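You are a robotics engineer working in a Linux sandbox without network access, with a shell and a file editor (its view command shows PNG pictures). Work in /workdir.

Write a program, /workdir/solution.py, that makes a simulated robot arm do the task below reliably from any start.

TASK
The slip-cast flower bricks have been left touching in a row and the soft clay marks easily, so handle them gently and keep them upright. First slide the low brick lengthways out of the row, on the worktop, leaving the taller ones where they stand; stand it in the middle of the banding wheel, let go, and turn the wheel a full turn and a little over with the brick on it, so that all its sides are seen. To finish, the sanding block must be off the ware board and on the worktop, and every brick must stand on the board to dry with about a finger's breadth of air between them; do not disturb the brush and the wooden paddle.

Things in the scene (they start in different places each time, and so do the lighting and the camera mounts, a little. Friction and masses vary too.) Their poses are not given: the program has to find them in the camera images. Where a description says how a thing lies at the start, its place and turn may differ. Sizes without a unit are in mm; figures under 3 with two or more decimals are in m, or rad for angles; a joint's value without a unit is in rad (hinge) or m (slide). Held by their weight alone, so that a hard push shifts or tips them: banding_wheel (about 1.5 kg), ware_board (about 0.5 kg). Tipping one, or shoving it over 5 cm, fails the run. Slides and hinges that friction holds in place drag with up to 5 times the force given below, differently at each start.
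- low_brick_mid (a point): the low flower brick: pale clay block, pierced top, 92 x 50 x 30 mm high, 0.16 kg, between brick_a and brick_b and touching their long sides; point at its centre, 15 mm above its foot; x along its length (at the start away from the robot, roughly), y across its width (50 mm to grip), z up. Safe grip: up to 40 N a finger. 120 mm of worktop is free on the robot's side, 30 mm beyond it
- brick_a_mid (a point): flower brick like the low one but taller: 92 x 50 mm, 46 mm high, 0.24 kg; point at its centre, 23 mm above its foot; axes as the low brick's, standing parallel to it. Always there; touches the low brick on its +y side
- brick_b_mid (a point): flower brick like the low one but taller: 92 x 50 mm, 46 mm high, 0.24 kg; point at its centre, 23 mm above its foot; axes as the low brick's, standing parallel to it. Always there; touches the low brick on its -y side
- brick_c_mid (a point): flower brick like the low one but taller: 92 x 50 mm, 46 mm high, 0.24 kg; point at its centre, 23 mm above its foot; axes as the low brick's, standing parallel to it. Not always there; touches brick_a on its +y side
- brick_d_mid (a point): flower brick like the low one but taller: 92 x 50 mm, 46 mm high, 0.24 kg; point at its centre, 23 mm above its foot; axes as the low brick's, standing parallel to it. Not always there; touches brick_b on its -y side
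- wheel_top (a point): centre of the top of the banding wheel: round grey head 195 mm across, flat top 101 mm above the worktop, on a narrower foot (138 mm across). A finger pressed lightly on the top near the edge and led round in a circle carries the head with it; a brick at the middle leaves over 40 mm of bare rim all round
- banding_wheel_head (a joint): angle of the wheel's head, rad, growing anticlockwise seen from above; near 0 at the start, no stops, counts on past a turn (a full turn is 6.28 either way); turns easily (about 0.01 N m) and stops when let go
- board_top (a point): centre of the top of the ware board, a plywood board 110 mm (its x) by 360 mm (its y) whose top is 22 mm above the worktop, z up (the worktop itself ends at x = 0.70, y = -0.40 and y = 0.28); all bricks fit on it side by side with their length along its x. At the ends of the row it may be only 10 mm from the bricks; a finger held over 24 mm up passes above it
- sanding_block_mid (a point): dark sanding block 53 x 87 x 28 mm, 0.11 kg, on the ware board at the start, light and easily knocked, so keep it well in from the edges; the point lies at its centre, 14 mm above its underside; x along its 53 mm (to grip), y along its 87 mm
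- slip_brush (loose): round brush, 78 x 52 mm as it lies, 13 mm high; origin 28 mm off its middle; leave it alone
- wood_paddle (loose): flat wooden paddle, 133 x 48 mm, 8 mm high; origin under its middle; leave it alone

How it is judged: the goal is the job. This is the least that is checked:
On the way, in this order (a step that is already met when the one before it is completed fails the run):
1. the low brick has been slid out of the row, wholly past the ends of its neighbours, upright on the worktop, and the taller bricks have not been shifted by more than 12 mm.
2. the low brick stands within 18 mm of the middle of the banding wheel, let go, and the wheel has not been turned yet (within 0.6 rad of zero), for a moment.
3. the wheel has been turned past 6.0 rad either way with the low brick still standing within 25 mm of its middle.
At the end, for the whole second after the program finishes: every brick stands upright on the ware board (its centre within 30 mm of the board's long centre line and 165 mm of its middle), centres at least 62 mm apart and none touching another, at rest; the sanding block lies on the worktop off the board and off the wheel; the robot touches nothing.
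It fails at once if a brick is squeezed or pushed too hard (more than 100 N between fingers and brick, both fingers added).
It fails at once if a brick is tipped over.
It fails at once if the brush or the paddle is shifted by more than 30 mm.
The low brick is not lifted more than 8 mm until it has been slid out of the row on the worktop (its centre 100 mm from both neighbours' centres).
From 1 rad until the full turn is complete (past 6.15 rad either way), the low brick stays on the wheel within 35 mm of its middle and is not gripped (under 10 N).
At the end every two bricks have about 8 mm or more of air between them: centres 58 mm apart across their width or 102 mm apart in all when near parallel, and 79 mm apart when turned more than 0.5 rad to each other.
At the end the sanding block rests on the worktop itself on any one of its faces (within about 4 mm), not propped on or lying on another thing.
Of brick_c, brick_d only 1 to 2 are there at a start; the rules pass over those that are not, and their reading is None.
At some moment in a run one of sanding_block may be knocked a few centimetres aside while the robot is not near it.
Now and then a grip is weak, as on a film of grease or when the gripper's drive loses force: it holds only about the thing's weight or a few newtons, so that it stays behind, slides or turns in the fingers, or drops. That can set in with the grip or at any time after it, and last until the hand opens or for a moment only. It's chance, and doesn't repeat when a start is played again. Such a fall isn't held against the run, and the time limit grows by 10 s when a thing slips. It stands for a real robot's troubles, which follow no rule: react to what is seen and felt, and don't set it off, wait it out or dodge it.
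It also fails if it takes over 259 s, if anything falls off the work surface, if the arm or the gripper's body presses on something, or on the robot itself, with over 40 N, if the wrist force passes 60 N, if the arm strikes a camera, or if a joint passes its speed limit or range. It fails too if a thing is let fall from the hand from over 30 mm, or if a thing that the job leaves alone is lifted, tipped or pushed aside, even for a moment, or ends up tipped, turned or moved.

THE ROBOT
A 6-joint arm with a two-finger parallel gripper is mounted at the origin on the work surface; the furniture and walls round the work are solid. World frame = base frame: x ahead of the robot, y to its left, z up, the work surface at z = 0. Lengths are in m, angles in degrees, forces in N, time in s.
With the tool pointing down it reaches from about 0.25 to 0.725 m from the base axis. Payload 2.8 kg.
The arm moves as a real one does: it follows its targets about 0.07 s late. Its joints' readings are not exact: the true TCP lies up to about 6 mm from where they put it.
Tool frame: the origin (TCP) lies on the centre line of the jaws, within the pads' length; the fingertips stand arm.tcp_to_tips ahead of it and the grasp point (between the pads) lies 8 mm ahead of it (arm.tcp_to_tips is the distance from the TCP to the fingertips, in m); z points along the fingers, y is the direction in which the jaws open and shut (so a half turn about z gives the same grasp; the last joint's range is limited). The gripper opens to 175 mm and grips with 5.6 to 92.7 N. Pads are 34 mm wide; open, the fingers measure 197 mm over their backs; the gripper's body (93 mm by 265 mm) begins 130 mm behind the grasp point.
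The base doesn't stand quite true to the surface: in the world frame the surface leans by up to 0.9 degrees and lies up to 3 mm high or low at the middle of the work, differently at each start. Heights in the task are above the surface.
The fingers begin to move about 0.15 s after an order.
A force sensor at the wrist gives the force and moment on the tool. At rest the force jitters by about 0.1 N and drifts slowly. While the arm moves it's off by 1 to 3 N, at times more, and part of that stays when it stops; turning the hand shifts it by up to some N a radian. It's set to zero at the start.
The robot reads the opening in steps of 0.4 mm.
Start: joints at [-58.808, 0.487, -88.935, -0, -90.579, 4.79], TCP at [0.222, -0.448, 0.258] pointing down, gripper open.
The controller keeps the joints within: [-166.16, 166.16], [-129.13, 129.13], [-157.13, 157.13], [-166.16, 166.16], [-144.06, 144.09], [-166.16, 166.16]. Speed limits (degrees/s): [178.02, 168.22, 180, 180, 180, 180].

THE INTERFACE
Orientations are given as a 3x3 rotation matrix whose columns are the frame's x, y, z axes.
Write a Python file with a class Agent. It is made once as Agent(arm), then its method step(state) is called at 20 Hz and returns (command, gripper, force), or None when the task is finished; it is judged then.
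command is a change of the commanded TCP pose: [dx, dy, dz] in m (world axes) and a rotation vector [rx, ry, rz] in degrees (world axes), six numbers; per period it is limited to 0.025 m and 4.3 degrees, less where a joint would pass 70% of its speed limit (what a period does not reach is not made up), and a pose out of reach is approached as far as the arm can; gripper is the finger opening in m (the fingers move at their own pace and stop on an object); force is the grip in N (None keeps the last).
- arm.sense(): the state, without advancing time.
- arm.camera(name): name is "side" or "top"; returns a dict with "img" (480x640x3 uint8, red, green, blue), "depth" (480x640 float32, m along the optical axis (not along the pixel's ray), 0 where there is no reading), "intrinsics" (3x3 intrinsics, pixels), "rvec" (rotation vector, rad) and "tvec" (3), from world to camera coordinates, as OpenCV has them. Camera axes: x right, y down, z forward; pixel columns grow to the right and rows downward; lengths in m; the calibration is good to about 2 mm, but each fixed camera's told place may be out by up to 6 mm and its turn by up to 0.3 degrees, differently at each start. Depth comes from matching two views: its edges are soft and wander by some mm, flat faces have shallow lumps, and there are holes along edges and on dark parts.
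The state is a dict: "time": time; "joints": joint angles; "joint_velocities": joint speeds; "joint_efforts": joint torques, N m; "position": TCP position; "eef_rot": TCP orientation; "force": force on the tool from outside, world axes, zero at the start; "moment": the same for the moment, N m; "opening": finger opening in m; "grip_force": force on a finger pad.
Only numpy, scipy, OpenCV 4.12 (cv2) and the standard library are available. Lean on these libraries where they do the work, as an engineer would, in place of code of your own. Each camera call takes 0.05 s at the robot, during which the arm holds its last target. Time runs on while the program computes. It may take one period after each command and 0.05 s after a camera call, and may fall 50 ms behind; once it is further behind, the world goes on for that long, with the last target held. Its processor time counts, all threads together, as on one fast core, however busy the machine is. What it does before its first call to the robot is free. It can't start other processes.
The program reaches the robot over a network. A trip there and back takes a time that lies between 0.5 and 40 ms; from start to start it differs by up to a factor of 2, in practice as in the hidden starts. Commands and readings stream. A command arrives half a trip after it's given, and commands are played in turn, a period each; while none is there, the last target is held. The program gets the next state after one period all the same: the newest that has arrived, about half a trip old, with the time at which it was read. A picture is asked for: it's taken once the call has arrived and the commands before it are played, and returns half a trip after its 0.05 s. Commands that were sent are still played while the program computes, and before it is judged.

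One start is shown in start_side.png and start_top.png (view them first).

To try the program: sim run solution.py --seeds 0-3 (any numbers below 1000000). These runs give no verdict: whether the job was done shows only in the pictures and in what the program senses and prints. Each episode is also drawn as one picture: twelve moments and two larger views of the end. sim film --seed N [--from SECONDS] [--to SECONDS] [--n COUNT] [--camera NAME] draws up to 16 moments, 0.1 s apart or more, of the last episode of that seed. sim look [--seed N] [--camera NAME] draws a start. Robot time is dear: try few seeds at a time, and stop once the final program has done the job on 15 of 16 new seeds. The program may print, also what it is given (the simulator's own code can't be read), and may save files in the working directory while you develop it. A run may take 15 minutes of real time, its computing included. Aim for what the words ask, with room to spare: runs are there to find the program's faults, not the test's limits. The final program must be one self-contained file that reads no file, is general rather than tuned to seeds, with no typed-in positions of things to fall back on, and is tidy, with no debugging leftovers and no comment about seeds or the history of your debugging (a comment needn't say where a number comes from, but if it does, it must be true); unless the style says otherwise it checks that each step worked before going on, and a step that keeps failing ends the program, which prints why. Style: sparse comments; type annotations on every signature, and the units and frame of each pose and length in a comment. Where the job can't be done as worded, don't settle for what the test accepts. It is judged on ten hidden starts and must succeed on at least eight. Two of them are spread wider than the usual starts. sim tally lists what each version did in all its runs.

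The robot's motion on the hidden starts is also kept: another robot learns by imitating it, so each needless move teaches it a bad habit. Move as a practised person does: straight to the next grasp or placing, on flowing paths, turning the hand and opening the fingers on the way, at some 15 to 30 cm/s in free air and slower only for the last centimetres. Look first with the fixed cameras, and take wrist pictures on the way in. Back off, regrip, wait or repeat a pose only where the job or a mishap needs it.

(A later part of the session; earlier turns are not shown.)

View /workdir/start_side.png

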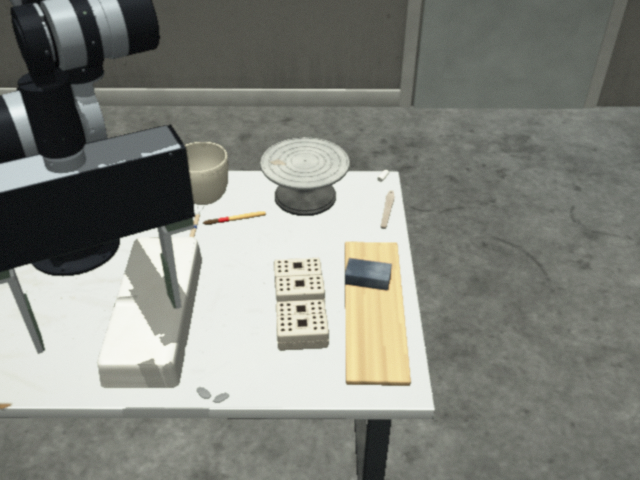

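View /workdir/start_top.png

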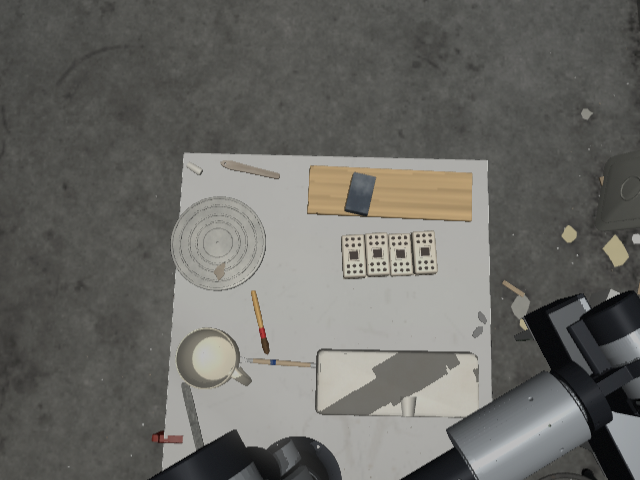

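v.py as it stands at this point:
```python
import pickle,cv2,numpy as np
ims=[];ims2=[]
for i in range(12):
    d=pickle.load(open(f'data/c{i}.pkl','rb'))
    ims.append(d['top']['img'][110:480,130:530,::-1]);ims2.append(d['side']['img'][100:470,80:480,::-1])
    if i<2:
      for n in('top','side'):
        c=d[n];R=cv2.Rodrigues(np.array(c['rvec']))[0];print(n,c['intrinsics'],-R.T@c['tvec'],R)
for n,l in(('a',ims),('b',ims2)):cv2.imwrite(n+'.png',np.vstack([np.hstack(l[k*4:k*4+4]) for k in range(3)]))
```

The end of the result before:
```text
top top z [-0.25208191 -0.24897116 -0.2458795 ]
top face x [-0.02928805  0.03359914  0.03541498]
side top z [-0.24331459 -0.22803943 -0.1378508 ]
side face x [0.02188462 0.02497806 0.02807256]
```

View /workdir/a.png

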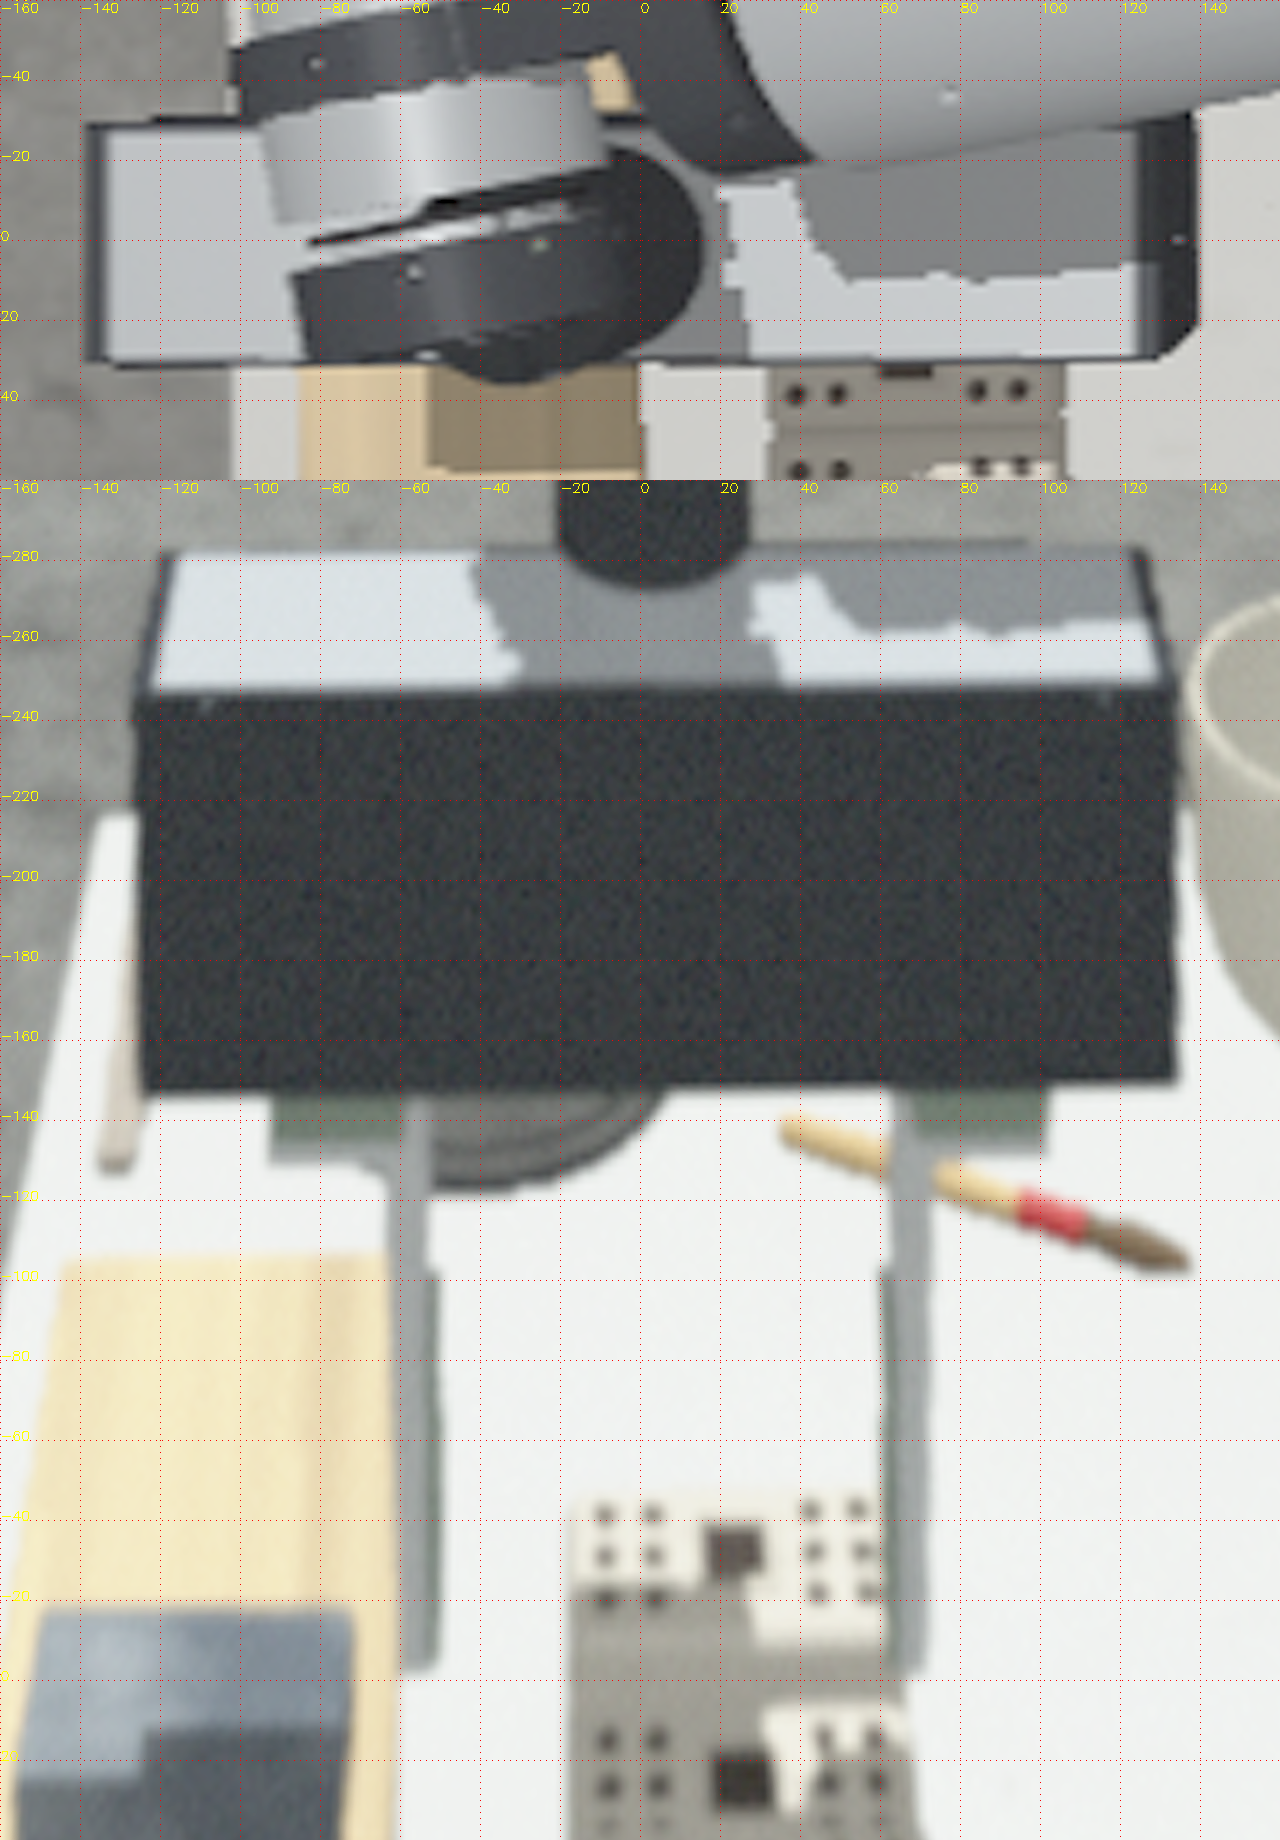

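```bash
cd /workdir; cat > solution.py <<'E'
"""Slide the low flower brick out of its row, show it on the banding wheel, and set all bricks out to dry.

Lengths are in m, angles in rad, forces in N, times in s. Unless marked otherwise, poses are in the worktop
frame: the base frame levelled so that the worktop is z = 0, as the top camera sees it.
"""
from __future__ import annotations

from collections.abc import Callable, Generator, Iterable
from dataclasses import dataclass, replace
from typing import Any

import cv2
import numpy as np
from scipy import ndimage
from scipy.spatial.transform import Rotation

cv2.setNumThreads(1)

Array = np.ndarray
Command = tuple[Array, float, float]
Steps = Generator[Command, None, Any]

# Sizes of the things, m: (length, width) and heights.
BRICK, LOW_HEIGHT, TALL_HEIGHT = (0.092, 0.050), 0.030, 0.046
BLOCK, BLOCK_HEIGHT = (0.087, 0.053), 0.028
BOARD, BOARD_HEIGHT = (0.110, 0.360), 0.022
WHEEL_RADIUS, WHEEL_HEIGHT = 0.0975, 0.101
PAD_WIDTH, FINGER_THICKNESS = 0.034, 0.011

# The gripper's body in the tool frame, m: half sizes (x, y) of the dark box and of its bright lid, z of both ends.
BODY_HALF, LID_HALF, BODY_NEAR_Z, LID_Z = (0.030, 0.1325), (0.0285, 0.1275), -0.143, -0.243

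# The mapped part of the worktop: its corners (x, y) and the size of a map cell, m.
MAP_MIN, MAP_MAX, CELL = np.array([0.15, -0.40]), np.array([0.70, 0.28]), 0.002
MAP_SHAPE = tuple(np.round((MAP_MAX - MAP_MIN) / CELL).astype(int))

PERIOD = 0.05  # s
FREE_SPEED, NEAR_SPEED, TOUCH_SPEED = 0.28, 0.07, 0.015  # m/s
SLIDE_SPEED, RIM_SPEED = 0.10, 0.13  # m/s
ACCELERATION = 0.9  # m/s^2
TURN_RATE = 1.3  # rad/s
STIFFNESS = 6500.0  # N/m, of the arm against a hard thing
GRIP_FORCE, RIM_FORCE, TOUCH_FORCE, BUMP_FORCE = 20.0, 5.0, 3.0, 10.0  # N
HEADROOM = 0.022  # m, kept over things on the way
DRYING_GAP = 0.018  # m, of air between bricks on the board
RIM_RADIUS = 0.076  # m, from the wheel's axis to the fingertips
FULL_TURN = 2 * np.pi + 0.4  # rad
TRIES = 4


class Mishap(Exception):
    """A step went wrong and may be tried again."""


class Failure(Exception):
    """The job cannot be carried on."""


def unit(angle: float) -> Array:
    return np.array([np.cos(angle), np.sin(angle)])


def axes(angle: float) -> Array:
    """Rows: the horizontal directions along and across a heading."""
    return np.array([unit(angle), unit(angle + np.pi / 2)])


def half_wrap(angle: float) -> float:
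    return (angle + np.pi / 2) % np.pi - np.pi / 2


def distance(a: Array, b: Array) -> float:
    return float(np.linalg.norm(a[:2] - b[:2]))


def patch(half_x: float, half_y: float, step: float = 0.003) -> Array:
    """Points (x, y), m, that fill a rectangle about the origin."""
    sides = [np.linspace(-half, half, int(2 * half / step) + 2) for half in (half_x, half_y)]
    return np.stack(np.meshgrid(*sides), -1).reshape(-1, 2)


def cells(xy: Array) -> tuple[Array, Array]:
    """Map indices of the points xy, m."""
    index = np.clip(((xy - MAP_MIN) / CELL).astype(int), 0, np.array(MAP_SHAPE) - 1)
    return index[..., 0], index[..., 1]


def largest_blob(mask: Array) -> Array:
    count, labels, stats, _ = cv2.connectedComponentsWithStats(mask.astype(np.uint8))
    if count < 2:
        return np.zeros(mask.shape, bool)
    return labels == 1 + np.argmax(stats[1:, cv2.CC_STAT_AREA])


def opened(mask: Array, size: int) -> Array:
    return cv2.morphologyEx(mask.astype(np.uint8), cv2.MORPH_OPEN, np.ones((size, size), np.uint8)) > 0


def peak_offset(before: float, at: float, after: float) -> float:
    """Where, in samples from the middle one, the parabola through three samples peaks."""
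    return float(np.clip(0.5 * (after - before) / max(2 * at - before - after, 1e-9), -1, 1))


@dataclass(eq=False)
class Box:
    xy: Array  # m, centre
    yaw: float  # rad, heading of size[0]
    size: tuple[float, float]  # m
    height: float  # m
    top: float  # m, z of the top face

    @property
    def foot(self) -> float:
        return self.top - self.height

    def local(self, xy: Array) -> Array:
        """The points xy, m, in the box's own frame."""
        return (xy - self.xy) @ axes(self.yaw).T

    def covers(self, xy: Array, margin: float = 0.0) -> Array:
        local = np.abs(self.local(xy))
        return (local[..., 0] < self.size[0] / 2 + margin) & (local[..., 1] < self.size[1] / 2 + margin)

    def draw(self, chart: Array, value: float, margin: float = 0.0) -> None:
        corners = np.array([[1, 1], [1, -1], [-1, -1], [-1, 1]]) * (np.array(self.size) / 2 + margin)
        index = (self.xy + corners @ axes(self.yaw) - MAP_MIN) / CELL - 0.5
        cv2.fillConvexPoly(chart, np.round(index[:, ::-1]).astype(np.int32), value)


class Camera:
    """A fixed camera, whose told pose is corrected so that the worktop it sees lies at z = 0."""

    def __init__(self, arm: Any, name: str) -> None:
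        self.arm, self.name = arm, name
        shot = arm.camera(name)
        self.intrinsics = np.asarray(shot["intrinsics"], float)
        self.rotation = Rotation.from_rotvec(np.ravel(shot["rvec"])).as_matrix()  # world to camera
        self.place = -self.rotation.T @ np.ravel(shot["tvec"])  # m
        rows, columns = np.indices(shot["depth"].shape)
        pixels = np.stack([columns, rows, np.ones_like(rows)], -1)
        rays = pixels @ np.linalg.inv(self.intrinsics).T @ self.rotation
        self.plane = self.fit_worktop((self.place + rays * shot["depth"][..., None])[::3, ::3].reshape(-1, 3))
        level, shift = levelling(self.plane)
        self.rotation, self.place = self.rotation @ level.T, level @ self.place + shift
        self.rays = (rays @ level.T).astype(np.float32)
        self.first = View(self, shot)

    @staticmethod
    def fit_worktop(points: Array) -> Array:
        """Coefficients of z = a x + b y + c, m, for points in the base frame."""
        points = points[np.all((points[:, :2] > MAP_MIN) & (points[:, :2] < MAP_MAX), 1) & (abs(points[:, 2]) < 0.03)]
        design = np.c_[points[:, :2], np.ones(len(points))]
        plane = np.array([0, 0, np.percentile(points[:, 2], 40)])
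        for band in (0.012, 0.008, 0.006, 0.005, 0.004):
            near = abs(design @ plane - points[:, 2]) < band
            plane = np.linalg.lstsq(design[near], points[near, 2], rcond=None)[0]
        return plane

    def project(self, points: Array) -> Array:
        """Pixels (column, row) of points in m."""
        image = (points - self.place) @ (self.intrinsics @ self.rotation).T
        return image[..., :2] / image[..., 2:]

    def look(self) -> View:
        return View(self, self.arm.camera(self.name))


def levelling(plane: Array) -> tuple[Array, Array]:
    """Rotation and shift, m, that take the base frame to the frame in which the plane is z = 0."""
    level = Rotation.from_rotvec([-plane[1], plane[0], 0]).as_matrix()
    middle = (MAP_MIN + MAP_MAX) / 2
    return level, np.r_[middle, 0] - level @ np.r_[middle, plane @ np.r_[middle, 1]]


def brick_pattern() -> Array:
    """The pierced top of a brick at 1 mm a pixel, length down the rows."""
    x, y = np.abs(np.mgrid[-42:43, -21:22])
    holes = (x <= 9) & (y <= 9)
    for hole_x in (22, 35):
        for hole_y in (0, 13):
            holes |= np.hypot(x - hole_x, y - hole_y) < 3.8
    return cv2.GaussianBlur(1 - holes.astype(np.float32), (0, 0), 1.6)


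PATTERN = brick_pattern()


class View:
    """One picture and what can be found in it."""

    def __init__(self, camera: Camera, shot: dict[str, Any]) -> None:
        self.camera, self.colour, self.depth = camera, shot["img"], shot["depth"]
        self.grey = cv2.cvtColor(self.colour, cv2.COLOR_RGB2GRAY).astype(np.float32) + 1
        # m, z of what each pixel shows, -1 where there is no reading
        self.z = np.where(self.depth > 0, np.float32(camera.place[2]) + camera.rays[..., 2] * self.depth, -1)

    def points(self, mask: Array, z: float | None = None) -> Array:
        """Positions (x, y), m, of the masked pixels: as measured, or where their rays meet the height z."""
        rays = self.camera.rays[mask]
        depth = self.depth[mask] if z is None else (z - self.camera.place[2]) / rays[:, 2]
        return self.camera.place[:2] + rays[:, :2] * depth[:, None]

    def between(self, low: float, high: float) -> Array:
        """Mask of the pixels that show something over the map between two heights, m."""
        mask = (self.z > low) & (self.z < high)
        xy = self.points(mask)
        mask[mask] = np.all((xy > MAP_MIN) & (xy < MAP_MAX + 0.03), 1)
        return mask

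    def sample(self, image: Array, points: Array, mode: int = cv2.INTER_LINEAR) -> Array:
        """Values of an image at a two-dimensional array of points, m."""
        return cv2.remap(image, self.camera.project(points).astype(np.float32), None, mode)

    def heights_over(self, box: Box) -> Array:
        """Measured z, m, where the inner part of the box's top should show."""
        xy = box.xy + patch(box.size[0] / 2 - 0.008, box.size[1] / 2 - 0.008) @ axes(box.yaw)
        return self.sample(self.z, np.c_[xy, np.full(len(xy), box.top)][None], cv2.INTER_NEAREST)[0]

    def hides(self, box: Box) -> bool:
        heights = self.heights_over(box)
        return np.mean((heights > box.top + 0.05) | (heights < -0.5)) > 0.2

    def fit_brick(self, guess: Box, sweep: float = 0.15, reach: int = 16) -> tuple[Box, float]:
        """Match the hole pattern within sweep (rad) and reach (mm) of a guess; gives the brick and a score up to 1."""
        half = 50 + reach
        x, y = np.mgrid[-half:half + 1, -half:half + 1] * 0.001
        flat = self.sample(self.grey, np.stack([x + guess.xy[0], y + guess.xy[1], np.full(x.shape, guess.top)], -1))
        flat /= cv2.morphologyEx(flat, cv2.MORPH_CLOSE, np.ones((29, 29), np.uint8)) + 1  # evens out shadows
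        rows, columns = np.array(PATTERN.shape) + 2 * reach

        def match(yaw: float) -> Array:
            turn = axes(-yaw).T
            shift = half - turn @ [(columns - 1) / 2, (rows - 1) / 2]
            turned = cv2.warpAffine(flat, np.c_[turn, shift], (int(columns), int(rows)),
                                    flags=cv2.INTER_LINEAR | cv2.WARP_INVERSE_MAP, borderMode=cv2.BORDER_REPLICATE)
            return cv2.matchTemplate(turned, PATTERN, cv2.TM_CCOEFF_NORMED)

        step = 0.06
        yaws = guess.yaw + step * np.arange(-round(sweep / step) - 1, round(sweep / step) + 2)
        scores = np.array([match(yaw).max() for yaw in yaws])
        best = 1 + int(np.argmax(scores[1:-1]))
        yaw = yaws[best] + step * peak_offset(*scores[best - 1:best + 2])
        fit = match(yaw)
        i, j = np.add(np.unravel_index(np.argmax(fit[1:-1, 1:-1]), (2 * reach - 1,) * 2), 1)
        offset = np.array([i + peak_offset(*fit[i - 1:i + 2, j]), j + peak_offset(*fit[i, j - 1:j + 2])]) - reach
        return replace(guess, xy=guess.xy + 0.001 * offset @ axes(yaw), yaw=float(yaw)), float(fit[i, j])

    def find_bricks(self) -> list[Box]:
        """All upright bricks, by their square middle holes; their tops as measured."""
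        dark = self.grey < 0.62 * cv2.morphologyEx(self.grey, cv2.MORPH_CLOSE, np.ones((15, 15), np.uint8))
        count, labels, stats, _ = cv2.connectedComponentsWithStats(opened(dark, 5).astype(np.uint8))
        raised = self.between(0.018, 0.17)
        bricks = []
        for label in 1 + np.flatnonzero((stats[1:, cv2.CC_STAT_AREA] > 35) & (stats[1:, cv2.CC_STAT_AREA] < 170)):
            hole = (labels == label) & raised
            if hole.sum() < 20:
                continue
            top = float(np.median(self.z[hole]))
            guess = Box(self.points(hole, top).mean(0), 0.0, BRICK, TALL_HEIGHT, top)
            brick, score = self.fit_brick(guess, np.pi / 2, 5)
            if score > 0.6:
                bricks.append(replace(brick, yaw=half_wrap(brick.yaw), top=float(np.median(self.heights_over(brick)))))
        return bricks

    def find_board(self) -> Box:
        saturation = cv2.cvtColor(self.colour, cv2.COLOR_RGB2HSV)[..., 1]
        wood = (saturation > 65) & (self.colour[..., 0] > self.colour[..., 2])
        near = cv2.dilate(opened(self.between(0.015, 0.029) & wood, 7).astype(np.uint8), np.ones((9, 9), np.uint8)) > 0
        near = largest_blob(cv2.dilate(near.astype(np.uint8), np.ones((3, 51), np.uint8))) & near
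        mask = opened(wood & near, 5)
        if mask.sum() > 500:
            xy, yaw, size = fit_rectangle(self.points(mask, BOARD_HEIGHT * 0.75))
            if np.allclose(size, BOARD[::-1], atol=0.02):
                return Box(xy, half_wrap(yaw + np.pi / 2), BOARD, BOARD_HEIGHT, BOARD_HEIGHT)
        raise Failure("the ware board was not found")

    def find_wheel(self) -> Array:
        """The wheel's axis (x, y), m: the middle of its head, refined by the rings scribed on it."""
        head = largest_blob(opened(ndimage.binary_fill_holes(self.between(0.088, 0.114)) & (self.z > 0.07), 5))
        xy = self.points(head, WHEEL_HEIGHT)
        if len(xy) < 500 or not np.allclose(xy.std(0), WHEEL_RADIUS / 2, atol=0.008):
            raise Failure("the banding wheel was not found")
        grid = np.stack(np.mgrid[-90:91, -90:91], -1) * 0.001
        flat = self.sample(self.grey, np.dstack([grid + xy.mean(0), np.full(grid.shape[:2], WHEEL_HEIGHT)]))
        slope = np.stack(np.gradient(cv2.GaussianBlur(flat, (0, 0), 1.5)), -1)
        centre = np.zeros(2)
        for _ in range(6):
            arm = grid - centre
            radius, strength = np.linalg.norm(arm, axis=-1), np.linalg.norm(slope, axis=-1)
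            radial = (abs(np.sum(arm * slope, -1)) > 0.96 * radius * strength) & (radius < 0.088)
            tangent = slope[radial][:, ::-1] * [1, -1] / (radius[radial, None] + 0.03)
            centre = np.linalg.lstsq(tangent, np.sum(tangent * grid[radial], 1), rcond=None)[0]
        return xy.mean(0) + centre

    def find_block(self, wheel: Array) -> Box | None:
        """The sanding block: raised, dark and bluer than the worktop. wheel is the wheel's axis (x, y), m."""
        worktop = np.median(self.colour[::4, ::4][abs(self.z[::4, ::4]) < 0.004], 0)
        mask = self.between(0.012, 0.11)
        tone = cv2.blur(self.colour, (3, 3))[mask] / worktop
        mask[mask] = (tone[:, 2] > 1.08 * tone[:, 0]) & (tone[:, 0] < 0.7)
        mask[mask] = np.linalg.norm(self.points(mask) - wheel, axis=1) > WHEEL_RADIUS - 0.02
        mask = opened(mask, 3)
        mask &= largest_blob(cv2.dilate(mask.astype(np.uint8), np.ones((5, 5), np.uint8)))
        if mask.sum() < 200:
            return None
        top = float(np.percentile(self.z[mask], 65))
        xy, yaw, size = fit_rectangle(self.points(mask & (self.z > top - 0.014)))
        if not np.allclose(size, BLOCK, atol=0.02):
            return None
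        return Box(xy, yaw, BLOCK, BLOCK_HEIGHT, top)

    def edge_profile(self, start: Array, end: Array, brighter: Array, shifts: Array) -> Array:
        """How well a dark-to-bright edge shows if the line start-end is shifted towards its bright side, all in m."""
        points = np.linspace(start, end, 60)[:, None] + shifts[:, None] * brighter
        rise = ndimage.gaussian_filter1d(np.log(self.sample(self.grey, points) + 10), 2, axis=1, order=1)
        return np.tanh(5 * np.maximum(rise, 0)).mean(0)


def fit_rectangle(xy: Array) -> tuple[Array, float, tuple[float, float]]:
    """Centre (m), heading of the long side (rad) and (long, short) sides (m) of the rectangle round some points."""
    centre, (first, second), angle = cv2.minAreaRect((xy * 1000).astype(np.float32))
    yaw = np.radians(angle) + (np.pi / 2 if second > first else 0)
    return np.array(centre) / 1000, half_wrap(yaw), (max(first, second) / 1000, min(first, second) / 1000)


def sight_hand(top: View, side: View, tcp: Array, tool: Array) -> Array | None:
    """How far, m, the cameras see the gripper's body from where the TCP position and tool axes put it."""
    (body_x, body_y), (lid_x, lid_y) = BODY_HALF, LID_HALF
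    face = np.sign((side.camera.place - tcp) @ tool[:, 0])
    edges = [(side, (face * body_x, -lid_y, BODY_NEAR_Z), (face * body_x, lid_y, BODY_NEAR_Z), (0, 0, 1)),
             (side, (face * lid_x, -lid_y, LID_Z), (face * lid_x, lid_y, LID_Z), (0, 0, -1))]
    for sign in (-1, 1):
        edges += [(top, (sign * lid_x, -lid_y, LID_Z), (sign * lid_x, lid_y, LID_Z), (-sign, 0, 0))]
        edges += [(view, (-lid_x, sign * lid_y, LID_Z), (lid_x, sign * lid_y, LID_Z), (0, -sign, 0))
                  for view in (top, side)]
    shifts = np.arange(-0.04, 0.04, 0.0005)
    profiles = []
    for view, start, end, brighter in edges:
        start, end, brighter = tcp + tool @ start, tcp + tool @ end, tool @ brighter
        normal = np.cross(start - view.camera.place, end - view.camera.place)
        profiles.append((normal / (normal @ brighter), view.edge_profile(start, end, brighter, shifts)))
    error = np.zeros(3)
    for reach, step in ((16, 0.0015), (6, 0.0003)):
        trials = error + step * np.mgrid[(slice(-reach, reach + 1),) * 3].reshape(3, -1).T
        scores = np.mean([np.interp(trials @ normal, shifts, profile) for normal, profile in profiles], 0)
        error = trials[np.argmax(scores)]
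    return error if scores.max() > 0.25 else None


@dataclass
class Grasp:
    tips: Array  # m, (x, y, z) of the fingertips
    jaw: float  # rad, heading along which the jaws open
    width: float  # m, of the thing between the pads
    slack: float  # m, between each open pad and the thing


class Scene:
    """Where the things are, and a height map of all that stands on the worktop."""

    def __init__(self, view: View) -> None:
        self.board, self.wheel = view.find_board(), view.find_wheel()
        found = sorted(view.find_bricks(), key=lambda brick: brick.top)
        if not 4 <= len(found) <= 5 or found[1].top - found[0].top < 0.008:
            raise Failure(f"a row with one low brick was not found ({len(found)} bricks seen)")
        heights = [LOW_HEIGHT] + [TALL_HEIGHT] * (len(found) - 1)
        self.bricks = [view.fit_brick(replace(brick, height=height, top=height))[0]
                       for brick, height in zip(found, heights)]
        self.low = self.bricks[0]
        block = view.find_block(self.wheel)
        if block is None:
            raise Failure("the sanding block was not found")
        self.block = block
        self.fixed, self.litter = self.map_fixed_things(view)

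    def map_fixed_things(self, view: View) -> tuple[Array, Array]:
        """Heights, m, of the things that stay put, and a mask of the flat ones that show only by their outlines."""
        robot = cv2.dilate((view.z > 0.18).astype(np.uint8), np.ones((17, 17), np.uint8)) > 0
        seen = view.between(-0.01, 0.18) & ~robot
        heights, litter = np.zeros(MAP_SHAPE, np.float32), np.zeros(MAP_SHAPE, np.uint8)
        np.maximum.at(heights, cells(view.points(seen)), cv2.medianBlur(view.z, 3)[seen])
        heights = cv2.morphologyEx(heights, cv2.MORPH_CLOSE, np.ones((3, 3), np.uint8))
        litter[cells(view.points(seen & (cv2.Canny(view.colour, 50, 120) > 0)))] = 1
        for box in (*self.bricks, self.block, self.board):
            box.draw(heights, 0, 0.012)
            box.draw(litter, 0, 0.012)
        self.board.draw(heights, BOARD_HEIGHT)
        row, column = cells(self.wheel)
        cv2.circle(heights, (int(column), int(row)), round(WHEEL_RADIUS / CELL) + 1, WHEEL_HEIGHT, -1)
        return heights, litter

    def heights(self, without: Box | None = None) -> Array:
        chart = self.fixed.copy()
        for box in sorted((*self.bricks, self.block), key=lambda box: box.top):
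            if box is not without:
                box.draw(chart, box.top)
        return chart

    def support(self, xy: Array) -> float:
        """Height, m, of the worktop, board or wheel at xy."""
        if distance(xy, self.wheel) < WHEEL_RADIUS:
            return WHEEL_HEIGHT
        return BOARD_HEIGHT if self.board.covers(xy) else 0.0

    def track_brick(self, view: View, brick: Box, sweep: float = 0.15) -> bool:
        """Update a brick from a picture; False if it does not show about where it was thought to be."""
        seen, score = view.fit_brick(brick, sweep)
        if score < 0.55 or abs(np.median(view.heights_over(seen)) - brick.top) > 0.008:
            return False
        brick.xy, brick.yaw = seen.xy, seen.yaw
        return True

    def track_block(self, view: View) -> bool:
        seen = view.find_block(self.wheel)
        if seen is not None:
            self.move(self.block, seen)
        return seen is not None

    def move(self, box: Box, seen: Box) -> None:
        """Take over a measured pose, and the exact height if the box stands flat on its support."""
        flat = self.support(seen.xy) + box.height
        box.xy, box.yaw, box.top = seen.xy, seen.yaw, flat if abs(seen.top - flat) < 0.006 else seen.top

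    def survey(self, view: View) -> list[Box]:
        """Find everything afresh in a clear picture from above; gives the things that were not found."""
        found, lost = view.find_bricks(), list(self.bricks)
        while found and lost:
            brick, seen = min(((brick, seen) for brick in lost for seen in found),
                              key=lambda pair: distance(pair[0].xy, pair[1].xy))
            self.move(brick, seen)
            self.track_brick(view, brick)
            lost.remove(brick)
            found.remove(seen)
        return lost + ([] if self.track_block(view) else [self.block])

    def plan_grasp(self, box: Box, sides: Iterable[int]) -> Grasp:
        """The roomiest grasp from above; sides lists, best first, which of box.size may lie between the pads."""
        chart = self.heights(without=box)
        deepest = max(box.foot + 0.3 * box.height, 0.008)
        for least_hold in (0.016, 0.009):
            for side in sides:
                jaw, width = box.yaw + side * np.pi / 2, box.size[side]
                for slack in (0.012, 0.009, 0.006, 0.004):
                    thickness = slack + FINGER_THICKNESS + 0.003
                    finger = patch(thickness / 2, PAD_WIDTH / 2 + 0.002, CELL) + [(width + thickness) / 2, 0]
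                    z = max(deepest, chart[cells(box.xy + np.r_[finger, -finger] @ axes(jaw))].max() + 0.006)
                    if box.top - z >= least_hold:
                        return Grasp(np.r_[box.xy, z], jaw, width, slack)
        raise Mishap("there is no room for the fingers")

    def spot_for_block(self) -> Array:
        """A place (x, y), m, on the bare worktop, near the block and well away from the edges and other things."""
        free = np.pad((self.heights(without=self.block) < 0.007) & (self.litter == 0), 1).astype(np.uint8)
        room = cv2.distanceTransform(free, cv2.DIST_L2, 5)[1:-1, 1:-1] * CELL
        xy = MAP_MIN + (np.stack(np.indices(MAP_SHAPE), -1) + 0.5) * CELL
        inland = np.minimum(xy - MAP_MIN, MAP_MAX - xy).min(-1)
        usable = (inland > 0.10) & (np.linalg.norm(xy, axis=-1) > 0.32) & (room > 0.055)
        if not usable.any():
            raise Failure("there is no room for the sanding block on the worktop")
        merit = np.minimum(room, 0.095) - 0.08 * np.linalg.norm(xy - self.block.xy, axis=-1)
        return xy[usable][np.argmax(merit[usable])]

    def block_is_clear(self) -> bool:
        block = self.block
        under = block.xy + patch(BLOCK[0] / 2 + 0.003, BLOCK[1] / 2 + 0.003) @ axes(block.yaw)
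        return abs(block.foot) < 0.004 and self.heights(without=block)[cells(under)].max() < 0.008

    def plan_slots(self) -> list[tuple[Box, Array]]:
        """Each brick with its place (x, y), m, on the board, in an order that keeps them from passing over each other."""
        along, count = unit(self.board.yaw + np.pi / 2), len(self.bricks)
        slots = [self.board.xy + along * (BRICK[1] + DRYING_GAP) * ((count - 1) / 2 - i) for i in range(count)]
        pairs = list(zip(sorted(self.bricks[1:], key=lambda brick: -brick.xy @ along), slots[1:]))
        leftwards = [pair for pair in pairs if (pair[1] - pair[0].xy) @ along > 0]
        rightwards = [pair for pair in pairs if (pair[1] - pair[0].xy) @ along <= 0]
        return [(self.low, slots[0]), *leftwards, *reversed(rightwards)]

    def in_slot(self, brick: Box, slot: Array) -> bool:
        off = np.abs(axes(self.board.yaw) @ (brick.xy - slot))
        return bool(off[0] < 0.010 and off[1] < 0.006 and abs(half_wrap(brick.yaw - self.board.yaw)) < 0.08
                    and abs(brick.foot - BOARD_HEIGHT) < 0.004)


def upper_hull(points: Array) -> Array:
    """The vertices of the concave roof over points (s, z) that are sorted by s."""
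    closed = np.r_[points, [[points[0, 0], -1], [points[-1, 0], -1]]].astype(np.float32)
    index = np.sort(cv2.convexHull(closed, returnPoints=False).ravel())
    return points[index[index < len(points)]]


def timed(points: Array, turn: Array, limit: Array, end_speed: float) -> Array:
    """Rows (x, y, z in m, turn in rad), a period apart, along a dense path with speed limits in m/s."""
    step = np.maximum(np.linalg.norm(np.diff(points, axis=0), axis=1), 1e-6)
    s = np.r_[0, np.cumsum(step)]
    bend = np.linalg.norm(np.gradient(np.gradient(points, s, axis=0), s, axis=0), axis=1)
    speed = np.min([limit, np.sqrt(1.5 * ACCELERATION / (bend + 1e-6)),
                    TURN_RATE / (abs(np.gradient(turn, s)) + 1e-6)], 0)
    speed[[0, -1]] = 0, end_speed
    gain = 2 * ACCELERATION * s
    forward = np.minimum.accumulate(speed ** 2 - gain) + gain
    backward = np.minimum.accumulate((speed ** 2 + gain)[::-1])[::-1] - gain
    speed = np.sqrt(np.maximum(np.minimum(forward, backward), 0))
    time = np.r_[0, np.cumsum(2 * step / (speed[1:] + speed[:-1] + 1e-9))]
    ticks = np.linspace(0, time[-1], int(np.ceil(time[-1] / PERIOD)) + 1)[1:]
    return np.stack([np.interp(ticks, time, column) for column in np.c_[points, turn].T], 1)


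class Hand:
    """Moves the fingertips about, pointing down, and feels what they meet."""

    def __init__(self, arm: Any, plane: Array) -> None:
        self.arm, self.state = arm, arm.sense()
        self.level, self.shift = levelling(plane)
        self.tips = self.felt_tips()  # m, as commanded
        self.jaw = float(np.arctan2(*-self.state["eef_rot"][1::-1, 1]))  # rad, as commanded
        self.opening = float(self.state["opening"])  # m, as commanded
        self.held: Grasp | None = None
        base, wrist = np.radians(self.state["joints"][[0, 5]])
        self.wrist_zero = wrist + self.jaw - np.arctan2(self.tips[1], self.tips[0])  # rad

    def tcp_pose(self) -> tuple[Array, Array]:
        """The TCP's position, m, and the tool's axes, from the joint readings."""
        return self.level @ self.state["position"] + self.shift, self.level @ self.state["eef_rot"]

    def felt_tips(self) -> Array:
        tcp, tool = self.tcp_pose()
        return tcp + tool[:, 2] * self.arm.tcp_to_tips

    def correct(self, error: Array) -> None:
        """Take into account that the hand is seen error (m) away from where its joints put it."""
        self.shift, self.tips = self.shift + error, self.tips + error

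    def nearest_jaw(self, jaw: float, xy: Array) -> float:
        """Of the headings half a turn apart, the nearest that the last joint can take at xy."""
        centre = self.wrist_zero + np.arctan2(xy[1], xy[0])
        options = self.jaw + half_wrap(jaw - self.jaw) + np.pi * np.array([0, -1, 1])
        return float(next(option for option in options if abs(centre - option) < 2.7))

    def command(self, tips: Array, jaw: float) -> Steps:
        change = np.r_[self.level.T @ (tips - self.tips), 0, 0, np.degrees(jaw - self.jaw)]
        self.tips, self.jaw = np.array(tips), jaw
        yield change, self.opening, GRIP_FORCE
        if self.held and self.state["opening"] < self.held.width - 0.006:
            raise Mishap("the load slipped out of the fingers")

    def hold(self, periods: int) -> Steps:
        for _ in range(periods):
            yield from self.command(self.tips, self.jaw)

    def follow(self, corners: Array, jaw: float, opening: float | None = None, speed: float = FREE_SPEED,
               slow_end: float = 0.0, end_speed: float = 0.0, bump: float = BUMP_FORCE) -> Steps:
        """Flow past the corners (m); gives False if stopped by a force above bump.

        The hand turns and the fingers move only away from upright first and last legs; the last slow_end (m) are slow.
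        """
        corners = np.vstack([self.tips, corners])
        corners = corners[np.r_[True, np.linalg.norm(np.diff(corners, axis=0), axis=1) > 1e-4]]
        knots = np.r_[0, np.cumsum(np.linalg.norm(np.diff(corners, axis=0), axis=1))]
        if knots[-1] < 0.001:
            return True
        s = np.linspace(0, knots[-1], int(knots[-1] / 0.0005) + 3)
        line = np.stack([np.interp(s, knots, column) for column in corners.T], 1)
        padded = np.pad(line, ((120, 120), (0, 0)), "reflect", reflect_type="odd")
        points = ndimage.gaussian_filter1d(padded, 26, axis=0)[120:-120]
        level_legs = np.flatnonzero(np.linalg.norm(np.diff(corners[:, :2], axis=0), axis=1) > 1e-4)
        begin, end = (knots[level_legs[0]], knots[level_legs[-1] + 1]) if len(level_legs) else (0, knots[-1])
        begin, end = max(begin - 0.01, 0), min(end + 0.01, knots[-1])
        share = ndimage.gaussian_filter1d(np.clip((s - begin) / (end - begin), 0, 1), 10, mode="nearest")
        share = (share - share[0]) / (share[-1] - share[0])
        limit = np.where(s > s[-1] - slow_end, min(NEAR_SPEED, speed), speed)
        clear_z = np.interp(begin, s, points[:, 2])
        rest = self.state["force"].copy()
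        for row in timed(points, self.jaw + share * (jaw - self.jaw), limit, end_speed):
            if opening is not None and (begin == 0 or row[2] >= clear_z):
                self.opening = opening
            yield from self.command(row[:3], row[3])
            if np.linalg.norm(self.state["force"] - rest) > bump:
                yield from self.ease_off()
                return False
            rest += 0.05 * (self.state["force"] - rest)
        return True

    def ease_off(self) -> Steps:
        """Take back what the arm has not yet done of its commands."""
        yield from self.command(self.tips + np.clip(self.felt_tips() - self.tips, -0.014, 0.014), self.jaw)

    def touch_down(self, lowest: float) -> Steps:
        """Sink slowly until something pushes back; gives False if nothing does down to the height lowest, m."""
        forces = [self.state["force"][2]]
        while self.tips[2] > lowest:
            yield from self.command(self.tips - [0, 0, TOUCH_SPEED * PERIOD], self.jaw)
            forces.append(self.state["force"][2])
            if forces[-1] - min(forces[-5:]) > TOUCH_FORCE:
                yield from self.command(np.r_[self.tips[:2], self.felt_tips()[2] - 0.0005], self.jaw)
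                return True
        return False

    def grip(self, grasp: Grasp) -> Steps:
        """Close softly on the thing and check that it is held."""
        for _ in range(30):
            self.opening = max(self.opening - 0.005, grasp.width - 0.016)
            before = self.state["opening"]
            yield from self.hold(1)
            if self.state["grip_force"] > 0.7 * GRIP_FORCE and abs(self.state["opening"] - before) < 0.0005:
                break
        else:
            raise Mishap("the fingers took no firm hold")
        if abs(self.state["opening"] - grasp.width) > 0.005:
            raise Mishap("the fingers closed on something of the wrong size")
        self.held = grasp

    def release(self, opening: float) -> Steps:
        self.held, self.opening = None, opening
        for _ in range(20):
            yield from self.hold(1)
            if self.state["opening"] > opening - 0.005:
                return
        raise Mishap("the fingers did not open")


class Agent:
    def __init__(self, arm: Any) -> None:
        self.arm = arm
        self.top, self.side = Camera(arm, "top"), Camera(arm, "side")
        self.hand = Hand(arm, (self.top.plane + self.side.plane) / 2)
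        self.scene: Scene
        self.hand_sighted = False
        self.slide_goal: Array | None = None  # m, (x, y) of the low brick once it is past its neighbours
        self.turned = 0.0  # rad, of the wheel
        self.job = self.run()

    def step(self, state: dict[str, Any]) -> Command | None:
        self.hand.state = state
        return next(self.job, None)

    def run(self) -> Steps:
        try:
            self.scene = Scene(self.top.first)
            self.align_side_camera()
            yield from self.attempt("stand the low brick on the wheel", self.low_brick_to_wheel)
            yield from self.attempt("turn the wheel", self.turn_wheel)
            yield from self.attempt("set the bricks out to dry", self.set_out, 2 * TRIES)
            print("Done: the bricks stand on the ware board.")
        except Failure as failure:
            print(f"Stopped: {failure}.")

    def attempt(self, name: str, action: Callable[[], Steps], tries: int = TRIES) -> Steps:
        for _ in range(tries):
            try:
                return (yield from action())
            except Mishap as mishap:
                print(f"{self.hand.state['time']:.1f} s, trying to {name}: {mishap}.")
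                yield from self.recover()
        raise Failure(f"could not {name} in {tries} tries")

    def align_side_camera(self) -> None:
        """Shift the side camera so that it sees the tall bricks where the top camera does."""
        for reach in (24, 6):
            fits = [(brick, *self.side.first.fit_brick(brick, 0.06, reach)) for brick in self.scene.bricks[1:]]
            errors = [brick.xy - seen.xy for brick, seen, score in fits if score > 0.55]
            if not errors:
                raise Failure("the side camera does not show the bricks")
            self.side.place[:2] += np.median(errors, 0)

    def travel(self, goal: Array, jaw: float, opening: float | None = None, load: Box | None = None,
               slow_end: float = 0.02, end_speed: float = 0.0) -> Steps:
        """Take the fingertips to goal (m) on a low arch over all that is in the way; gives False after a bump."""
        hand = self.hand
        jaw = hand.nearest_jaw(jaw, goal)
        span = max(hand.opening, opening or 0, hand.held.width if hand.held else 0) / 2 + FINGER_THICKNESS
        breadth, hang = PAD_WIDTH / 2, 0.0
        if load is not None:
            breadth, hang = (sum(load.size) - hand.held.width) / 2, hand.held.tips[2] - load.foot
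        outline = patch(span + 0.006, breadth + 0.006, 0.004)
        chart = self.scene.heights(without=load)
        shares = np.linspace(0, 1, 41)
        track = hand.tips[:2] + shares[:, None] * (goal[:2] - hand.tips[:2])
        floor = np.array([chart[cells(xy + outline @ axes(hand.jaw + share * (jaw - hand.jaw)))].max()
                          for share, xy in zip(shares, track)]) + hang + HEADROOM
        floor[[0, -1]] = np.maximum(floor[[0, -1]], [hand.tips[2], goal[2]])
        roof = upper_hull(np.c_[shares, floor])
        corners = np.c_[hand.tips[:2] + roof[:, :1] * (goal[:2] - hand.tips[:2]), roof[:, 1]]
        return (yield from hand.follow(np.vstack([corners, goal]), jaw, opening, FREE_SPEED, slow_end, end_speed))

    def reach(self, goal: Array, jaw: float, opening: float, slow_end: float = 0.02, end_speed: float = 0.0) -> Steps:
        if not (yield from self.travel(goal, jaw, opening, None, slow_end, end_speed)):
            raise Mishap("the fingers bumped into something")

    def take(self, grasp: Grasp) -> Steps:
        yield from self.reach(grasp.tips, grasp.jaw, grasp.width + 2 * grasp.slack)
        yield from self.hand.grip(grasp)

    def put(self, box: Box, xy: Array, yaw: float) -> Steps:
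        """Carry the held box to xy (m), stand it there at the heading yaw and let go."""
        hand, grasp = self.hand, self.hand.held
        support = self.scene.support(xy)
        z = support + grasp.tips[2] - box.foot
        arrived = yield from self.travel(np.r_[xy, z + 0.004], yaw + grasp.jaw - box.yaw, load=box,
                                         end_speed=TOUCH_SPEED)
        if not arrived and distance(hand.tips, xy) > 0.008:
            raise Mishap("the load bumped into something")
        if arrived and not (yield from hand.touch_down(z - 0.008)):
            raise Mishap("the load met nothing to stand on")
        box.xy, box.yaw, box.top = xy, yaw, support + box.height
        yield from hand.release(grasp.width + (0.008 if box.size == BRICK and grasp.width < BRICK[0] else 0.018))

    def recover(self) -> Steps:
        """Stand down what is still held, move the hand out of the top camera's way and find everything again."""
        hand, scene = self.hand, self.scene
        yield from hand.ease_off()
        grasp, hand.held = hand.held, None
        if grasp and hand.state["opening"] > grasp.width - 0.006:
            yield from hand.touch_down(0.005)
        if hand.state["grip_force"] > 1:
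            hand.opening = hand.state["opening"] + 0.014
            yield from hand.hold(6)
        safe_z = WHEEL_HEIGHT + TALL_HEIGHT + HEADROOM  # m
        aside = np.r_[0.36 * unit(-0.95), safe_z]  # m, where the arm leaves the work in view
        rise = np.r_[hand.tips[:2], max(hand.tips[2], safe_z)]
        if not (yield from hand.follow(np.array([rise, aside]), hand.nearest_jaw(hand.jaw, aside), bump=25.0)):
            raise Failure("the hand is stuck")
        if scene.survey(self.top.look()) and scene.survey(self.top.look()):
            raise Failure("a brick or the sanding block is not to be seen upright anywhere")

    def sight(self, above: Array, jaw: float, opening: float) -> Steps:
        """Stop at above (m) on the way in and learn where the cameras see the hand."""
        hand = self.hand
        yield from self.reach(above, jaw, opening, slow_end=0.0)
        yield from hand.hold(2)
        views = self.top.look(), self.side.look()
        hand.state = self.arm.sense()
        error = sight_hand(*views, *hand.tcp_pose())
        if error is None:
            raise Mishap("the cameras did not make out the gripper")
        hand.correct(error)
        self.hand_sighted = True

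    def slide_out(self) -> Steps:
        """Grip the low brick by its ends and draw it along the worktop until it is past its neighbours."""
        hand, scene, low = self.hand, self.scene, self.scene.low
        neighbours = sorted(scene.bricks[1:], key=lambda brick: distance(brick.xy, low.xy))[:2]
        low.yaw = float(np.mean([half_wrap(brick.yaw) for brick in (low, *neighbours)]))
        length = BRICK[0] + 0.009 - min(low.local(brick.xy)[0] for brick in neighbours)
        grasp = scene.plan_grasp(low, [0])
        if not self.hand_sighted:
            yield from self.sight(np.r_[low.xy, TALL_HEIGHT + 0.05], grasp.jaw, grasp.width + 2 * grasp.slack)
        yield from self.take(grasp)
        goal = np.r_[low.xy - length * unit(low.yaw), hand.tips[2]]
        if not (yield from hand.follow(goal, hand.jaw, speed=SLIDE_SPEED, bump=15.0)):
            raise Mishap("the low brick jammed")
        yield from hand.hold(3)
        if distance(hand.felt_tips(), goal) > 0.004:
            raise Mishap("the low brick did not come all the way out")
        low.xy = goal[:2]
        self.slid_out = True

    def low_brick_to_wheel(self) -> Steps:
        scene, low = self.scene, self.scene.low
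        if not self.slid_out:
            yield from self.slide_out()
        elif not self.low_brick_centred(0.008):
            yield from self.take(scene.plan_grasp(low, [0, 1]))
        else:
            return
        yield from self.put(low, scene.wheel, low.yaw)
        if not scene.track_brick(self.side.look(), low, 0.3) or not self.low_brick_centred(0.010):
            raise Mishap("the low brick does not stand in the middle of the wheel")

    def low_brick_centred(self, tolerance: float) -> bool:
        low = self.scene.low
        return distance(low.xy, self.scene.wheel) < tolerance and abs(low.foot - WHEEL_HEIGHT) < 0.004

    def turn_wheel(self) -> Steps:
        """Press the shut fingers on the rim beside the brick and lead it round, reading the turn off the brick."""
        hand, scene, low = self.hand, self.scene, self.scene.low
        bearing = half_wrap(low.yaw) - np.pi / 2
        rim = np.r_[scene.wheel + RIM_RADIUS * unit(bearing), WHEEL_HEIGHT + 0.004]
        yield from self.reach(rim, hand.jaw, 0.0, end_speed=TOUCH_SPEED)
        unloaded = hand.state["force"][2]
        if not (yield from hand.touch_down(WHEEL_HEIGHT - 0.008)):
            raise Mishap("the fingers did not meet the wheel")
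        for _ in range(TRIES):
            yield from self.lead_rim(FULL_TURN - self.turned, unloaded)
            if self.turned > FULL_TURN - 0.25:
                return
        raise Mishap("the wheel does not follow the fingers")

    def lead_rim(self, angle: float, unloaded: float) -> Steps:
        """Lead the fingertips anticlockwise until the wheel should have turned by angle; unloaded is in N."""
        hand, scene, low = self.hand, self.scene, self.scene.low
        start = np.arctan2(*(hand.tips[:2] - scene.wheel)[::-1])
        goal, led, read_at, speed, traction = self.turned + angle, 0.0, 0.0, 0.0, 1.0
        while (left := (goal - self.turned) / traction - (led - read_at)) > 0.005:
            speed = min(speed + 0.4 * PERIOD, RIM_SPEED, np.sqrt(0.8 * left * RIM_RADIUS))
            led += min(speed * PERIOD / RIM_RADIUS, left)
            press = hand.state["force"][2] - unloaded
            z = max(hand.tips[2] + 0.2 * (press - RIM_FORCE) / STIFFNESS, WHEEL_HEIGHT - 0.010)
            yield from hand.command(np.r_[scene.wheel + RIM_RADIUS * unit(start + led), z], hand.jaw)
            if read_at == 0 and led > 2.0:
                # The brick looks the same after half a turn, so the turns are counted by a reading part way.
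                turn = self.read_turn(0.85 * led)
                read_at, traction = led, float(np.clip(turn / led, 0.6, 1.0))
        yield from hand.hold(2)
        self.read_turn(traction * (led - read_at))

    def read_turn(self, expected: float) -> float:
        """Add to the count how far the brick on the wheel has turned since it was last seen, given a guess, rad."""
        low = self.scene.low
        before = low.yaw
        low.yaw += expected
        view = self.side.look()
        if not (self.scene.track_brick(view, low, 0.5) or self.scene.track_brick(view, low, np.pi / 2)):
            raise Mishap("the low brick is not to be seen on the wheel")
        self.turned += low.yaw - before
        return low.yaw - before

    def clear_block(self) -> Steps:
        """Move the sanding block to the worktop, with a last look on the way in since it is easily knocked."""
        scene, block = self.scene, self.scene.block
        grasp = scene.plan_grasp(block, [1, 0])
        yield from self.reach(np.r_[block.xy, block.top + 0.07], grasp.jaw, grasp.width + 2 * grasp.slack, 0.0)
        if not scene.track_block(self.side.look()):
            raise Mishap("the sanding block is not to be seen")
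        grasp = scene.plan_grasp(block, [1, 0])
        yield from self.take(grasp)
        yield from self.put(block, scene.spot_for_block(), block.yaw - grasp.jaw)

    def look_over(self) -> None:
        """Update, from the side, all that the arm does not hide."""
        scene, view = self.scene, self.side.look()
        for brick in scene.bricks:
            if not scene.track_brick(view, brick) and not view.hides(brick):
                raise Mishap("a brick is not where it should be")
        scene.track_block(view)

    def set_out(self) -> Steps:
        scene, hand = self.scene, self.hand
        if not self.slots:
            self.slots = scene.plan_slots()
            scene.track_block(self.top.look())
        for _ in range(3 * len(self.slots)):
            waiting = [(brick, slot) for brick, slot in self.slots if not scene.in_slot(brick, slot)]
            if not scene.block_is_clear():
                yield from self.clear_block()
            elif waiting:
                brick, slot = waiting[0]
                yield from self.take(scene.plan_grasp(brick, [0, 1]))
                yield from self.put(brick, slot, scene.board.yaw)
            elif hand.tips[2] < BOARD_HEIGHT + TALL_HEIGHT + 0.04:
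                yield from hand.follow(np.r_[hand.tips[:2], BOARD_HEIGHT + TALL_HEIGHT + 0.07], hand.jaw)
            else:
                return
            self.look_over()
        raise Failure("the bricks do not stay where they are put")
E
python3 - <<'E'
s=open('/workdir/solution.py').read()
s=s.replace("        self.slide_goal: Array | None = None  # m, (x, y) of the low brick once it is past its neighbours\n","        self.slid_out = False\n        self.slots: list[tuple[Box, Array]] = []\n")
s=s.replace("base, wrist = np.radians(self.state[\"joints\"][[0, 5]])","wrist = np.radians(self.state[\"joints\"][5])")
open('/workdir/solution.py','w').write(s)
E
cat > off.py <<'E'
import pickle,time,numpy as np,cv2,sys,glob
import solution as S
np.set_printoptions(precision=4,suppress=True,linewidth=200)
class Arm:
    tcp_to_tips=.019
    def __init__(s,d):s.d=d
    def camera(s,n):return s.d[n]
    def sense(s):return s.d['state']
ims=[]
for i in range(12):
    d=pickle.load(open(f'data/c{i}.pkl','rb'));t=time.time()
    a=S.Agent(Arm(d));t1=time.time();sc=a.scene=S.Scene(a.top.first);p=a.side.place.copy();a.align_side_camera();t2=time.time()
    print(i,'t',round(t1-t,2),round(t2-t1,2),'side shift',a.side.place-p,'board',sc.board.xy,round(sc.board.yaw,3),'wheel',sc.wheel,'jaw',a.hand.jaw)
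    for b in sc.bricks:
        s,q=a.side.first.fit_brick(b);g=sc.plan_grasp(b,[0]);print('   ',b.xy,round(b.yaw,3),b.top,round(a.top.first.fit_brick(b)[1],2),'| side',(s.xy-b.xy)*1e3,round(s.yaw-b.yaw,3),round(q,2),'grasp',g.tips[2].round(3),g.slack)
    t=time.time();k=a.side.first.find_block(sc.wheel);print('    block',sc.block,k and ((k.xy-sc.block.xy)*1e3,k.yaw-sc.block.yaw,k.top),time.time()-t)
    h=sc.heights();im=cv2.applyColorMap(np.clip(h/.12*255,0,255).astype('u1'),cv2.COLORMAP_TURBO);im[sc.litter>0]=255
    sc.low.xy=sc.wheel;sc.low.top=.131
    r,c=S.cells(sc.spot_for_block());cv2.circle(im,(int(c),int(r)),25,(0,255,0));ims.append(im[::-1,::-1])
cv2.imwrite('a.png',np.vstack([np.hstack(ims[k*4:k*4+4]) for k in range(3)]))
D=pickle.load(open('probe.pkl','rb'));arm=Arm(D[0]);a=S.Agent(arm);a.scene=S.Scene(a.top.first);a.align_side_camera()
arm.d=D[1];a.hand.state=D[1]['state'];t=time.time();print(S.sight_hand(a.top.look(),a.side.look(),*a.hand.tcp_pose()),time.time()-t)
a.hand.state=D[3]['state'];print(a.hand.felt_tips())
E
python3 off.py
```

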